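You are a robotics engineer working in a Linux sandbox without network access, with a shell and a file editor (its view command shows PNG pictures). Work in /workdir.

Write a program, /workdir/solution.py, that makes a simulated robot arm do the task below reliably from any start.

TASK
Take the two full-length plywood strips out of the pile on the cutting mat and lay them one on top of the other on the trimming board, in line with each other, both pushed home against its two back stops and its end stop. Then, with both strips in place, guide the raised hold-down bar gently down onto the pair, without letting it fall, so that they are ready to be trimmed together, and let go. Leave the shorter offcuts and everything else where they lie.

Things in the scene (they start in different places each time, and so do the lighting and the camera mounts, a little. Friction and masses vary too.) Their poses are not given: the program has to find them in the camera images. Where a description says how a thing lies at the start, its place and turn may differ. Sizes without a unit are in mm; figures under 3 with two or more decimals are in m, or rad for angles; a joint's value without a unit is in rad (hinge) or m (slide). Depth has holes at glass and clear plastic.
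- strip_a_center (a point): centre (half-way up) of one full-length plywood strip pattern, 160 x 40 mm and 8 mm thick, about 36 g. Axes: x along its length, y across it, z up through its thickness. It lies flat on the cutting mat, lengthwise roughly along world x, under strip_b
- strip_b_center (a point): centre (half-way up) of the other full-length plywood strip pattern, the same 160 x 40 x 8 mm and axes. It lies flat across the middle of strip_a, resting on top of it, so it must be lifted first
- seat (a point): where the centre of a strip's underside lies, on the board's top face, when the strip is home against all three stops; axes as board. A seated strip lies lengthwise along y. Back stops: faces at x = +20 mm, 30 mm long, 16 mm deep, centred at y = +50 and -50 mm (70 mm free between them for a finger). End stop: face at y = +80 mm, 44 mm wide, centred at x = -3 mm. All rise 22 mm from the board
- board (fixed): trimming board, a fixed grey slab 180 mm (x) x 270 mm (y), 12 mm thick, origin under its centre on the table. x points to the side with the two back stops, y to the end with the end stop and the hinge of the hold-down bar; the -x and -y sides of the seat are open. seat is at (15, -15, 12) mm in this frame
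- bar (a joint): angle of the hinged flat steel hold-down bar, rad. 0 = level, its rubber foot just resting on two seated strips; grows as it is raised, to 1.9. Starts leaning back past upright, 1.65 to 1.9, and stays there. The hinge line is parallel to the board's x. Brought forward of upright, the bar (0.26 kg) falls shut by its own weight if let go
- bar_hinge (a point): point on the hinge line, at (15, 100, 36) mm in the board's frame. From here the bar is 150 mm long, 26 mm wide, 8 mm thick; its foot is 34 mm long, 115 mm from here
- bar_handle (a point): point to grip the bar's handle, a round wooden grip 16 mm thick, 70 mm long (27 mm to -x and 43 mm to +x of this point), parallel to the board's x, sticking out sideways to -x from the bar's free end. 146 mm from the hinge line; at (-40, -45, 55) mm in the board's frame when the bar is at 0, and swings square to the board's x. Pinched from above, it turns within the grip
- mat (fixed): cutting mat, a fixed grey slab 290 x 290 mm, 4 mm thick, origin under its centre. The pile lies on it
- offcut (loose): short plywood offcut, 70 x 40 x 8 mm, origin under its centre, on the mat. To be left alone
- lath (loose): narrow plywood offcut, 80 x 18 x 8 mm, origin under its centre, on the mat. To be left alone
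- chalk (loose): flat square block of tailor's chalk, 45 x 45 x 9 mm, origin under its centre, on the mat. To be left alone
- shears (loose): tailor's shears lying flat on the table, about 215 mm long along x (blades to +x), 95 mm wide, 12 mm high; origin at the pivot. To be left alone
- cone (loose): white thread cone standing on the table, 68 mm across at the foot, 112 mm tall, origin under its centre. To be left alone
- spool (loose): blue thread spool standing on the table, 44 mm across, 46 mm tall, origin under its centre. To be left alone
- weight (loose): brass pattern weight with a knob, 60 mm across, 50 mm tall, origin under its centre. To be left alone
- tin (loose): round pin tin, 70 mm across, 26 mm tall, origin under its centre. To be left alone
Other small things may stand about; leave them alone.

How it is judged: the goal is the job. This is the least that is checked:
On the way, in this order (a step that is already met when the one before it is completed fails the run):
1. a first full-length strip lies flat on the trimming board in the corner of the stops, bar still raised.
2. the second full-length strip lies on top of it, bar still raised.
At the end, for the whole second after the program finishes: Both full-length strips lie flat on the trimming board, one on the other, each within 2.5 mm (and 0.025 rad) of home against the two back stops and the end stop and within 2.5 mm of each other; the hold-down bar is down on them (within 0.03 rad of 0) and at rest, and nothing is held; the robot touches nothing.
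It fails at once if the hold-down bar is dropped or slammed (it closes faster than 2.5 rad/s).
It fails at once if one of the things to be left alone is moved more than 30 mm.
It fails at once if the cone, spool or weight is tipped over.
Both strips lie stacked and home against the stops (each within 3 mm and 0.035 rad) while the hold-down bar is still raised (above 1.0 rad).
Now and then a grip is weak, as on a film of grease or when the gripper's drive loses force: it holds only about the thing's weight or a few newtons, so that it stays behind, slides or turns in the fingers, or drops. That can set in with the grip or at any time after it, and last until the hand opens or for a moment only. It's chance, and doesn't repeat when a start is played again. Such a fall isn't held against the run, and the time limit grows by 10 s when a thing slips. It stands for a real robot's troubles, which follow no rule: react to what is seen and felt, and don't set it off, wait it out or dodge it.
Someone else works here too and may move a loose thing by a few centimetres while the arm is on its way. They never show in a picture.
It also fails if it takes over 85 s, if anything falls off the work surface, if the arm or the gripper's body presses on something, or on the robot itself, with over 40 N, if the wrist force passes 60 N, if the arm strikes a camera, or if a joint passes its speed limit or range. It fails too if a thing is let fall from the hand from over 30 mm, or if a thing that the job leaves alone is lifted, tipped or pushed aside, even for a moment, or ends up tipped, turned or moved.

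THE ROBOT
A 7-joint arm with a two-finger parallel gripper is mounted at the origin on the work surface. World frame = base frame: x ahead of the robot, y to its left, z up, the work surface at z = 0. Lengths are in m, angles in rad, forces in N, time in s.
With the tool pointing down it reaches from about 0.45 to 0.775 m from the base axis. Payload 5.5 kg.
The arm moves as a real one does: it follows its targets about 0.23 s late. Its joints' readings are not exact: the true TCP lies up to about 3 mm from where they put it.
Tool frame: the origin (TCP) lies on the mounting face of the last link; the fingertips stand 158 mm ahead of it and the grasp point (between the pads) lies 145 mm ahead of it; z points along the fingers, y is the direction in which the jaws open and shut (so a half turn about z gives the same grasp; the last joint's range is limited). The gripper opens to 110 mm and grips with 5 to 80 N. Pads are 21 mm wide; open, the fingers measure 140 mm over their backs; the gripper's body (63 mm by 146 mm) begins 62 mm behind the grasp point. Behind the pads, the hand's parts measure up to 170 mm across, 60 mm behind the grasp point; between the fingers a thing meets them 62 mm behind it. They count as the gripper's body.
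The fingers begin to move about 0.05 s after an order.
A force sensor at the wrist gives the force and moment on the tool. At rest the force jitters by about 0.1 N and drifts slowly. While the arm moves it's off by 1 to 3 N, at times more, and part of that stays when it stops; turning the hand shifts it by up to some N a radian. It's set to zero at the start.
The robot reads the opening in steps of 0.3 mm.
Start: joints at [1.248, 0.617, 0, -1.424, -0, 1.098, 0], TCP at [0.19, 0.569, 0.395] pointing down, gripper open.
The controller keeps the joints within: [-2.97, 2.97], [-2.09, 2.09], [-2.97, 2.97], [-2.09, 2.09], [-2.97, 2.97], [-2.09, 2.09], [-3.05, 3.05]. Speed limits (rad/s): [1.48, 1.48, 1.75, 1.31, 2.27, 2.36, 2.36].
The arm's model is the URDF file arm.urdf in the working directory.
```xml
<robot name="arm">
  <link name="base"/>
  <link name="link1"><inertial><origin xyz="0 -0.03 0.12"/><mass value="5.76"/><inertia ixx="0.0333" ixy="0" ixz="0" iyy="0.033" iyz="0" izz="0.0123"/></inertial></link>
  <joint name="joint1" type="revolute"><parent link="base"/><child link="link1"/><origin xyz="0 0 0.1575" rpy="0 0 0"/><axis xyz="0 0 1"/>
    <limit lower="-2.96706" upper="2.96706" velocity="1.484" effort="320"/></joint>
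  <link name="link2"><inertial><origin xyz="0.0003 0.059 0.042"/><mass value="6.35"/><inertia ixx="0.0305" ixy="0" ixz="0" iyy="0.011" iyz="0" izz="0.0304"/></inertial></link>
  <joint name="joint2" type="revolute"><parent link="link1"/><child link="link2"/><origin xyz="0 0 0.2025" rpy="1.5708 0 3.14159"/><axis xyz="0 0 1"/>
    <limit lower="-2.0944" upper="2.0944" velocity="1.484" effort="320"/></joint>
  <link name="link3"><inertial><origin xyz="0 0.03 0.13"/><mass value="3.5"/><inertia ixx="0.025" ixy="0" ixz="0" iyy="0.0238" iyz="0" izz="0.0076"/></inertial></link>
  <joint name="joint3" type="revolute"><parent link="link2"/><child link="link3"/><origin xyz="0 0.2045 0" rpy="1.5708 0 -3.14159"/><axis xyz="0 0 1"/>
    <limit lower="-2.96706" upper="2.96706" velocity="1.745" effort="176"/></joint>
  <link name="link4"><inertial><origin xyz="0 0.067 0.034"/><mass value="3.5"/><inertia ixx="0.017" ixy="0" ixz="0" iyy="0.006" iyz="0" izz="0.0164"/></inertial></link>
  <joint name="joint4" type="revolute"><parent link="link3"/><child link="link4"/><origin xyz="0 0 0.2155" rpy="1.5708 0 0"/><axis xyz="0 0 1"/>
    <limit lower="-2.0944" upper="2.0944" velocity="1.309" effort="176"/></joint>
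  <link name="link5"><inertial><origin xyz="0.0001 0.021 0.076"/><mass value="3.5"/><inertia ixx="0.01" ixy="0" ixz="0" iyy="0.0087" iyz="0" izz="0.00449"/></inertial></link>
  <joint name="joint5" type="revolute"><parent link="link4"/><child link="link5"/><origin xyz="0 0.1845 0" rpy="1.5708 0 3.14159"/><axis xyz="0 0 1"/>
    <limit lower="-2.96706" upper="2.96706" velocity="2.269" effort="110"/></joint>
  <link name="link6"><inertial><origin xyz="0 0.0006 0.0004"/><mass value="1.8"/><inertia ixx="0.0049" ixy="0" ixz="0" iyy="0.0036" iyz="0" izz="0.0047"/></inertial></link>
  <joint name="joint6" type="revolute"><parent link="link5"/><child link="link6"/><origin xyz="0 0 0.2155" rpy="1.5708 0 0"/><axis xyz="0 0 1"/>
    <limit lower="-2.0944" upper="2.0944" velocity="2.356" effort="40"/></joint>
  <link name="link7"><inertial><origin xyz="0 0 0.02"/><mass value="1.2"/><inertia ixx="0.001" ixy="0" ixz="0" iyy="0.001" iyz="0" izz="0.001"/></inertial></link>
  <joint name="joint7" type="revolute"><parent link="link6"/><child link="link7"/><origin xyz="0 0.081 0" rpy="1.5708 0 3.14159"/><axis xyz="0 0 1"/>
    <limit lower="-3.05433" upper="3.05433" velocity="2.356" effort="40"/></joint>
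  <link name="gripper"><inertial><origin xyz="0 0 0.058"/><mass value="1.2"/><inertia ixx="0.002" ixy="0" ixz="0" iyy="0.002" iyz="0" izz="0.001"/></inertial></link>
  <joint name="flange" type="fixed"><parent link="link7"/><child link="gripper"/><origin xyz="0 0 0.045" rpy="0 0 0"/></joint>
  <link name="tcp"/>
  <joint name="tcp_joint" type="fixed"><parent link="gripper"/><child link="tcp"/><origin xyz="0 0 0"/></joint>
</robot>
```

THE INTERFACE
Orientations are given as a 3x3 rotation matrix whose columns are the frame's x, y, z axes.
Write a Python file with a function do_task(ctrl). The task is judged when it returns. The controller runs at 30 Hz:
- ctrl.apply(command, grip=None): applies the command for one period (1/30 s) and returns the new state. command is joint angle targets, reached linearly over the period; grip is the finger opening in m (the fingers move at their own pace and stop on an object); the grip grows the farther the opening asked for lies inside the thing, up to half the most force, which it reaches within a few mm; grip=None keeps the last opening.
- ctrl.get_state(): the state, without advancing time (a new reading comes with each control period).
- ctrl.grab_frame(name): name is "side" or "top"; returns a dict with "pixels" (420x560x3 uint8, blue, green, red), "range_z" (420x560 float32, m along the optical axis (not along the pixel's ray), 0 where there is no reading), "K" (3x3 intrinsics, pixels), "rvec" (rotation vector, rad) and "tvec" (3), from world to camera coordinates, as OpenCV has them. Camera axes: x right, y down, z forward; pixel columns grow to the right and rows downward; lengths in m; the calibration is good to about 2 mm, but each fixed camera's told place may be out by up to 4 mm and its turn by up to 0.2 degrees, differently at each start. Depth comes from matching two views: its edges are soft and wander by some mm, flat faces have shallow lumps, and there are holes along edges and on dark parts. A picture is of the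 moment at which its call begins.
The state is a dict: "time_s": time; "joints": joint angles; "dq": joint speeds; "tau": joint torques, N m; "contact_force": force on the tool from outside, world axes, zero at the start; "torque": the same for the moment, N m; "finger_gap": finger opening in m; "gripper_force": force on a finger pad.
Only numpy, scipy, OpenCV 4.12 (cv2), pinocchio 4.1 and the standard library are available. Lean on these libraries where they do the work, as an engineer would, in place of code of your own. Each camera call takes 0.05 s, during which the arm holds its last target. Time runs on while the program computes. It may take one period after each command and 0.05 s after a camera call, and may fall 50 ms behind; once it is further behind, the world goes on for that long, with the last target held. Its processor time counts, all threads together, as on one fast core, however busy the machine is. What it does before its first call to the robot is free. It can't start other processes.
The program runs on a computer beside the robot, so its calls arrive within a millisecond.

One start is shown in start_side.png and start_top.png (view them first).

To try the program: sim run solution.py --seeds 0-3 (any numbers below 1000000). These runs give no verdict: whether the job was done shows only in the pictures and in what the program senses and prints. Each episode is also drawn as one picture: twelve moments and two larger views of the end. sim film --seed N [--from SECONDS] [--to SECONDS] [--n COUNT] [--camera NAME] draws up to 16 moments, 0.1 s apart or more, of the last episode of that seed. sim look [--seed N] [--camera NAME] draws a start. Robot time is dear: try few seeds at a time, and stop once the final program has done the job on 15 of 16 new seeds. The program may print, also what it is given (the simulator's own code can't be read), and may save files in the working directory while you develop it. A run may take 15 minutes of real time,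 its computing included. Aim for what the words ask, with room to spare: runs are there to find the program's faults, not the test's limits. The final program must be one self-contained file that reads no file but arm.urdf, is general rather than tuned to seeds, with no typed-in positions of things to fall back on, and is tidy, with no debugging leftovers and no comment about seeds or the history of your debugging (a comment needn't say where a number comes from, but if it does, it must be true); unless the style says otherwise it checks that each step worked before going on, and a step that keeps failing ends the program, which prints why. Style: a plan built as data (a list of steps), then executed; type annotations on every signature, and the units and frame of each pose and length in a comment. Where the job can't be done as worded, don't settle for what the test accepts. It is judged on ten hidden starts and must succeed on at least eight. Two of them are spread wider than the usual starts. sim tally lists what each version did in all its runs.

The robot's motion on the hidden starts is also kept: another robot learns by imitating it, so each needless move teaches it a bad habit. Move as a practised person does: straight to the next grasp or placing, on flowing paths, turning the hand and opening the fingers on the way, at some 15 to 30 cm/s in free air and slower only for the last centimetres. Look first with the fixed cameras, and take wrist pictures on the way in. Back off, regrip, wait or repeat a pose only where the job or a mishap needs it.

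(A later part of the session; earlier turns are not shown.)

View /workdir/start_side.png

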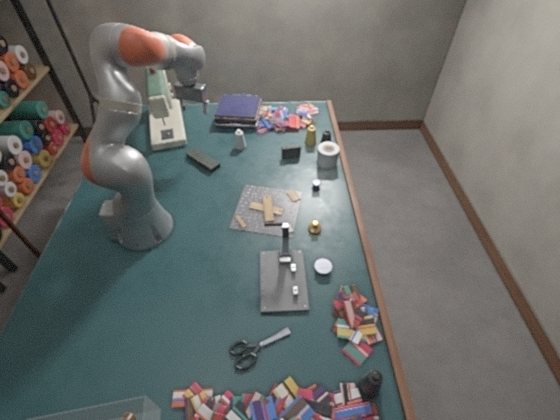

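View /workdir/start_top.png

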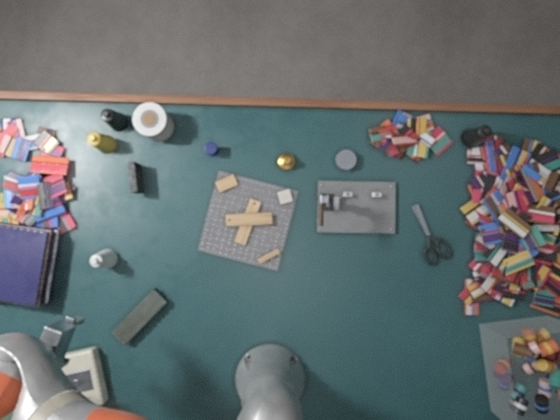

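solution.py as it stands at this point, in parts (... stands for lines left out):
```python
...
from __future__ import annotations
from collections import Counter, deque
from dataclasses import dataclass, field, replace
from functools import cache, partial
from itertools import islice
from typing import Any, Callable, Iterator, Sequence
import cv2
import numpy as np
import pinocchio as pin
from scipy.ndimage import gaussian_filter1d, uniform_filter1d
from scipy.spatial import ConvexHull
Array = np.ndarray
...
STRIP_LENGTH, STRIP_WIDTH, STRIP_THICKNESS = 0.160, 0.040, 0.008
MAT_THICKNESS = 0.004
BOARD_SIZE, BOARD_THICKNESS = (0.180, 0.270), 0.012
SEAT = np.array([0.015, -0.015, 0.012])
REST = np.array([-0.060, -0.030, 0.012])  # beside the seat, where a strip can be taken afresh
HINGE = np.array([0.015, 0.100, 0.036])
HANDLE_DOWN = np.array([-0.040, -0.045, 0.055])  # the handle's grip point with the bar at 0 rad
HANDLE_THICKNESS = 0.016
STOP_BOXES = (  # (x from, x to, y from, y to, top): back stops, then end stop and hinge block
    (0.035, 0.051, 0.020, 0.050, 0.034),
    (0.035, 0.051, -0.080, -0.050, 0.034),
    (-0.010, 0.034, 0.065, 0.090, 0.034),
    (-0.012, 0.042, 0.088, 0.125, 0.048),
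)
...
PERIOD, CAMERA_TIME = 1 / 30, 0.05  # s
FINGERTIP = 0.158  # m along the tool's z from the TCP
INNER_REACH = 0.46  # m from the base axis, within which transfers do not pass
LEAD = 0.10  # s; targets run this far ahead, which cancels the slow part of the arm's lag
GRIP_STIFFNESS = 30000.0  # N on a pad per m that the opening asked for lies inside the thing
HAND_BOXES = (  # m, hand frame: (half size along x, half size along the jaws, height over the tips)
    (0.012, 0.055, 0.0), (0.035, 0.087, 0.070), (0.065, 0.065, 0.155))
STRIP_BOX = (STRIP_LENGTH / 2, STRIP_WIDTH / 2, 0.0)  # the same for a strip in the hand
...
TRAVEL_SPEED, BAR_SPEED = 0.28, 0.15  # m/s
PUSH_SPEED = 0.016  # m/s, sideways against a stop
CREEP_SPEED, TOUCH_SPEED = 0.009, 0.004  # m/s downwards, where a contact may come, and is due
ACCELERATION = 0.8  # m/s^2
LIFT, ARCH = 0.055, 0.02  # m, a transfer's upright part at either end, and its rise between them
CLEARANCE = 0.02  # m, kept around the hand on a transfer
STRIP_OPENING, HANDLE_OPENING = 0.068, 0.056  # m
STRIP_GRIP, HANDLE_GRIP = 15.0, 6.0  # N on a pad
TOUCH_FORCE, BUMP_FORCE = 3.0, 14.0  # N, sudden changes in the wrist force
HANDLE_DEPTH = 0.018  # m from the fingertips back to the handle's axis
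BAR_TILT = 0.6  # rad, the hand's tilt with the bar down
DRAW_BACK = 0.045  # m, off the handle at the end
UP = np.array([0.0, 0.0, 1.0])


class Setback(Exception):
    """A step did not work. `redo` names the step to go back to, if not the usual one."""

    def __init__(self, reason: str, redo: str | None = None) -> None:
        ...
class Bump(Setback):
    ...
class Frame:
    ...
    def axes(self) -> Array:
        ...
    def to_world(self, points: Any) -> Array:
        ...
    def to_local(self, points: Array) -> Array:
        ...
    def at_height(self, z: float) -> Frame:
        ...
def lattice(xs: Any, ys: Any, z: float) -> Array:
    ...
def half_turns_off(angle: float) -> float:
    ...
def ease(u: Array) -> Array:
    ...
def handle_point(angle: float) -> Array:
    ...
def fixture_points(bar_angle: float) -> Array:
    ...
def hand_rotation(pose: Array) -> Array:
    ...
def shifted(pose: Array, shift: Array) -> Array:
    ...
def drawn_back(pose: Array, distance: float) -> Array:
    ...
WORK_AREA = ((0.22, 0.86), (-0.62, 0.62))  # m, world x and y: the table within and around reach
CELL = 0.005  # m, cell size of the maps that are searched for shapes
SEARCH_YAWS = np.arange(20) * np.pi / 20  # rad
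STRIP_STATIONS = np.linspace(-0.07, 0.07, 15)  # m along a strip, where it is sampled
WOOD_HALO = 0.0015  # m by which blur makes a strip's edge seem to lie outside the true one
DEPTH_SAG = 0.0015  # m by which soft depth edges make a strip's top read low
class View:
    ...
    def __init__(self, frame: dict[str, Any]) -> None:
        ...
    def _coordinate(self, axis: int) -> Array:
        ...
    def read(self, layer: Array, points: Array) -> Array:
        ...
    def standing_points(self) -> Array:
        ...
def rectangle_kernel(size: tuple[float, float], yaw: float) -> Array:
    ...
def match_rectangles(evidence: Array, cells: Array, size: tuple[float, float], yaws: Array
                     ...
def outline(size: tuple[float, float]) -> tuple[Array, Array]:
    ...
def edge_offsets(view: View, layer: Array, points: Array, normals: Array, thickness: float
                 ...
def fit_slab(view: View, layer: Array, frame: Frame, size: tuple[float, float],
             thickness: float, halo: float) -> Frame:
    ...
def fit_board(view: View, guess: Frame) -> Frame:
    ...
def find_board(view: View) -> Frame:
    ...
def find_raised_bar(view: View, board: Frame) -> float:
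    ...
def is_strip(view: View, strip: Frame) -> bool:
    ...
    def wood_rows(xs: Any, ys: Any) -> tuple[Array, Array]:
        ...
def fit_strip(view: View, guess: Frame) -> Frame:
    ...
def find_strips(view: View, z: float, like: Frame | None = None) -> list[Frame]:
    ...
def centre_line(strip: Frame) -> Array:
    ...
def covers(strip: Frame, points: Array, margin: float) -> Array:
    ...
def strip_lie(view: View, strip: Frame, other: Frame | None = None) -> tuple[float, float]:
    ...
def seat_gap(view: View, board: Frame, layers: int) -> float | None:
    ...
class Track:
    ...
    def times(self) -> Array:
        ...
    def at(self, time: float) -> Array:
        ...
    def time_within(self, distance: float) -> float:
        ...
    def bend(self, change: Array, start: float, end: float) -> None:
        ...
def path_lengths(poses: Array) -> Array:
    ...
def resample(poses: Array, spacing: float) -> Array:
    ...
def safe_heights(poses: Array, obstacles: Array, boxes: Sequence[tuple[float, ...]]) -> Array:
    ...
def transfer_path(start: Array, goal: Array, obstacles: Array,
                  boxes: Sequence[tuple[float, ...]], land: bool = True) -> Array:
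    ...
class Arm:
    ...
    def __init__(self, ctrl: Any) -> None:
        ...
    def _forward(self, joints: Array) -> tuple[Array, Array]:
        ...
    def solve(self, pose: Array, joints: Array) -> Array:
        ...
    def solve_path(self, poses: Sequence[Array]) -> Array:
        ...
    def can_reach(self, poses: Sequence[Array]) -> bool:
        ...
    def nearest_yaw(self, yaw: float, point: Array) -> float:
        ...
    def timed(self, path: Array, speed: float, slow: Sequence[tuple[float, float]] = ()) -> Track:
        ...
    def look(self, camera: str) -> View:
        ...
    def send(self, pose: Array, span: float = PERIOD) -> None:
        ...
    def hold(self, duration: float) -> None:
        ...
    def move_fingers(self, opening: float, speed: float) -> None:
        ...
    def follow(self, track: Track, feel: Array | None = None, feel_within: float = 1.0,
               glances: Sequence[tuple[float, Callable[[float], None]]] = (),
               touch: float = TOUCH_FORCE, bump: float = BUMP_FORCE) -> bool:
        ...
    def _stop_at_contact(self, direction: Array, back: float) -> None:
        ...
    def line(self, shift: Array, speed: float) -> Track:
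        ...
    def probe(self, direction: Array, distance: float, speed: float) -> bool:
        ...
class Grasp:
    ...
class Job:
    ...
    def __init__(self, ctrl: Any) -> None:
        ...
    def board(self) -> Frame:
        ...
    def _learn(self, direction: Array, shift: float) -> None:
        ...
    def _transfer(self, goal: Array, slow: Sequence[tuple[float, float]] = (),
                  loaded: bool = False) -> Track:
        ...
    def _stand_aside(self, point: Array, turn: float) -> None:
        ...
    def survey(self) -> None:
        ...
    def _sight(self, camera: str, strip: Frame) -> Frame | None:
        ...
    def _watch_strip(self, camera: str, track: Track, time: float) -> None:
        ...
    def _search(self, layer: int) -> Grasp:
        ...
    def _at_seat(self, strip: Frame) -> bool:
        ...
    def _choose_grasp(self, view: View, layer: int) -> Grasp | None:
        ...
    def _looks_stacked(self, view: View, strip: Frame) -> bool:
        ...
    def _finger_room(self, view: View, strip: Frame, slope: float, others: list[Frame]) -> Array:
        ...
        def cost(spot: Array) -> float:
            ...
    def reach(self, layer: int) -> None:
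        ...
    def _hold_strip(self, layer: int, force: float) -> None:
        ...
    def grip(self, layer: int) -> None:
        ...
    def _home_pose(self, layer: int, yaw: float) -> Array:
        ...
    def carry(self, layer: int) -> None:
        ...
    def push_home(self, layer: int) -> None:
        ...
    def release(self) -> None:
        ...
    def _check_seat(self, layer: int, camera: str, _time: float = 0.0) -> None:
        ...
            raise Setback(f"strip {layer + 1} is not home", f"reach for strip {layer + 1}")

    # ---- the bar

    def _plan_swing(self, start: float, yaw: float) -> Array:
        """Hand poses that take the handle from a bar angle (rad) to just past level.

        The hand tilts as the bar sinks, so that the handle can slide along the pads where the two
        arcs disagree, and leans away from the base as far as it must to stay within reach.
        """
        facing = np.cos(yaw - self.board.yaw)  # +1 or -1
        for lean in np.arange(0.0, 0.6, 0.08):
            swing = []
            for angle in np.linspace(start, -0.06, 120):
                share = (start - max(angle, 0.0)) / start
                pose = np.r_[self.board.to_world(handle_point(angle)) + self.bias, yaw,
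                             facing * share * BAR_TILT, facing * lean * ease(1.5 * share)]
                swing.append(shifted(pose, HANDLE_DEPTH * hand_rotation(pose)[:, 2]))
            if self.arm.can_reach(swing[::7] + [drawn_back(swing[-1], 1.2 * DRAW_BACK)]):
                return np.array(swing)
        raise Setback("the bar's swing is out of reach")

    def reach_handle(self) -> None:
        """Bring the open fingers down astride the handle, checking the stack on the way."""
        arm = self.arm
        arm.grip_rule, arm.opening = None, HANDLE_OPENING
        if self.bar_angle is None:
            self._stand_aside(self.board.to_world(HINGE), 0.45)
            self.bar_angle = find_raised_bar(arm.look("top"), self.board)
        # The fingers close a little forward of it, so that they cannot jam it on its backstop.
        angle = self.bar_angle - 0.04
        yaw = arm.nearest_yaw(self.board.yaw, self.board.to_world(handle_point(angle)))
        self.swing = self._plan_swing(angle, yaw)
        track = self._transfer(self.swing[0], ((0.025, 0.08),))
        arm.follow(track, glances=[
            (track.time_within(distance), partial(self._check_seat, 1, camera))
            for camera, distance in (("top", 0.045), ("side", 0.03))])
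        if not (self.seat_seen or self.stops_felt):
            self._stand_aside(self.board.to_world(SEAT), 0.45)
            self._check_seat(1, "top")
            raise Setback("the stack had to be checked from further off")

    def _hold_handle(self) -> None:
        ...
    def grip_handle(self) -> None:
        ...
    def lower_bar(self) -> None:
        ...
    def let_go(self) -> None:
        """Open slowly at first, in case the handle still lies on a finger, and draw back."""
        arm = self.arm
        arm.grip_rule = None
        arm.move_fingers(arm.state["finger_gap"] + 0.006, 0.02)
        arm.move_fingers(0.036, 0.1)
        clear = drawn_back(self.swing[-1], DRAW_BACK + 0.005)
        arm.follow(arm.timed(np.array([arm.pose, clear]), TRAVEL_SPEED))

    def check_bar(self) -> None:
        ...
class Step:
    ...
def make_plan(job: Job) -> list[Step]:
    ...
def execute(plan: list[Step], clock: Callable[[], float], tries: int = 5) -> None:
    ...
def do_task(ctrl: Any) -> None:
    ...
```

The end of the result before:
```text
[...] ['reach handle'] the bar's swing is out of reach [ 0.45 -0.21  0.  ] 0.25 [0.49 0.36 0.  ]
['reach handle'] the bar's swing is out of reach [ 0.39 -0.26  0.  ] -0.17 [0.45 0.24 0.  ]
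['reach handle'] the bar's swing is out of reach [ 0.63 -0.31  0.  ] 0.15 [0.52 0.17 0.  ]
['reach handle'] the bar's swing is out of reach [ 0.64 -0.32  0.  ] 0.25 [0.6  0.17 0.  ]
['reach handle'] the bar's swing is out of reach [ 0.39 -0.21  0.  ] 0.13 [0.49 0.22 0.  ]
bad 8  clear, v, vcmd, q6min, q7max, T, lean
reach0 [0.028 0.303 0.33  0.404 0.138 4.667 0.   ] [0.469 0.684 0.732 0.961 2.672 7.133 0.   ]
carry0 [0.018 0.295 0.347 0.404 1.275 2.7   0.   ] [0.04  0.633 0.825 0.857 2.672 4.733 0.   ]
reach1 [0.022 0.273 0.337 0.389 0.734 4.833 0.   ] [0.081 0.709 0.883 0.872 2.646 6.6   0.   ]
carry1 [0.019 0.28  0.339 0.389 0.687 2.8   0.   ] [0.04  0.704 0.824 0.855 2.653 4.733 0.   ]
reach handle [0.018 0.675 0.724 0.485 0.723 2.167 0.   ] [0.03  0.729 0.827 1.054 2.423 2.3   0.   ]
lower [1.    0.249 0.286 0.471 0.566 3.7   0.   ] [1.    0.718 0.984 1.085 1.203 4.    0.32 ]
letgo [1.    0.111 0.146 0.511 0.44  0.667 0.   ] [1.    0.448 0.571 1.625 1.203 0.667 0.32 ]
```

```bash
cd /workdir; python3 - <<'E'
s=open('solution.py').read()
def rep(a,b,new):
    global s
    i=s.index(a); j=s.index(b,i); s=s[:i]+new+s[j:]
rep('        The hand tilts as the bar sinks','    def reach_handle','''        The hand tilts as the bar sinks, so that the handle can slide along the pads where the two
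        arcs disagree, and leans to or from the base as little as keeps it within reach.
        """
        facing = np.cos(yaw - self.board.yaw)  # +1 or -1
        angles = np.linspace(start, -0.06, 61)
        shares = 1 - np.clip(angles, 0.0, None) / start
        points = self.board.to_world([handle_point(angle) for angle in angles]) + self.bias
        for lean in sorted(np.linspace(-0.48, 0.48, 13), key=abs):
            for leans in (lean * ease(1.5 * shares), np.full(len(angles), lean)):
                swing = [drawn_back(np.r_[point, yaw, facing * share * BAR_TILT, facing * turn],
                                    -HANDLE_DEPTH) for point, share, turn in zip(points, shares, leans)]
                if self.arm.can_reach([drawn_back(swing[0], -0.01), *swing[::3],
                                       drawn_back(swing[-1], DRAW_BACK + 0.005)]):
                    return np.array(swing)
        raise Setback("the bar's swing is out of reach")

''')
s=s.replace("clear = drawn_back(self.swing[-1], DRAW_BACK + 0.005)","clear = drawn_back(self.swing[-1], DRAW_BACK)").replace("DRAW_BACK = 0.045","DRAW_BACK = 0.05")
s=s.replace("[drawn_back(swing[0], -0.01), *swing[::3],\n                                       drawn_back(swing[-1], DRAW_BACK + 0.005)]","swing[::3] + [drawn_back(swing[-1], DRAW_BACK + 0.005)]")
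open('solution.py','w').write(s)
E
python3 dev/sweep.py
```

```text
bad 0  clear, v, vcmd, q6min, q7max, T, lean
reach0 [0.028 0.303 0.33  0.404 0.138 4.667 0.   ] [0.469 0.684 0.732 0.961 2.672 7.133 0.   ]
carry0 [0.018 0.295 0.347 0.404 1.275 2.7   0.   ] [0.04  0.633 0.825 0.857 2.672 4.733 0.   ]
reach1 [0.022 0.273 0.337 0.389 0.734 4.833 0.   ] [0.081 0.709 0.883 0.872 2.646 6.6   0.   ]
carry1 [0.019 0.28  0.339 0.389 0.687 2.8   0.   ] [0.04  0.704 0.824 0.855 2.653 4.733 0.   ]
reach handle [0.018 0.675 0.724 0.453 0.723 2.167 0.   ] [0.03  0.831 0.989 1.054 2.423 2.3   0.32 ]
lower [1.    0.249 0.285 0.471 0.566 3.7   0.   ] [1.    0.752 1.072 1.085 1.203 4.133 0.4  ]
letgo [1.    0.111 0.146 0.476 0.44  0.667 0.   ] [1.    0.509 0.637 1.625 1.203 0.667 0.4  ]
```

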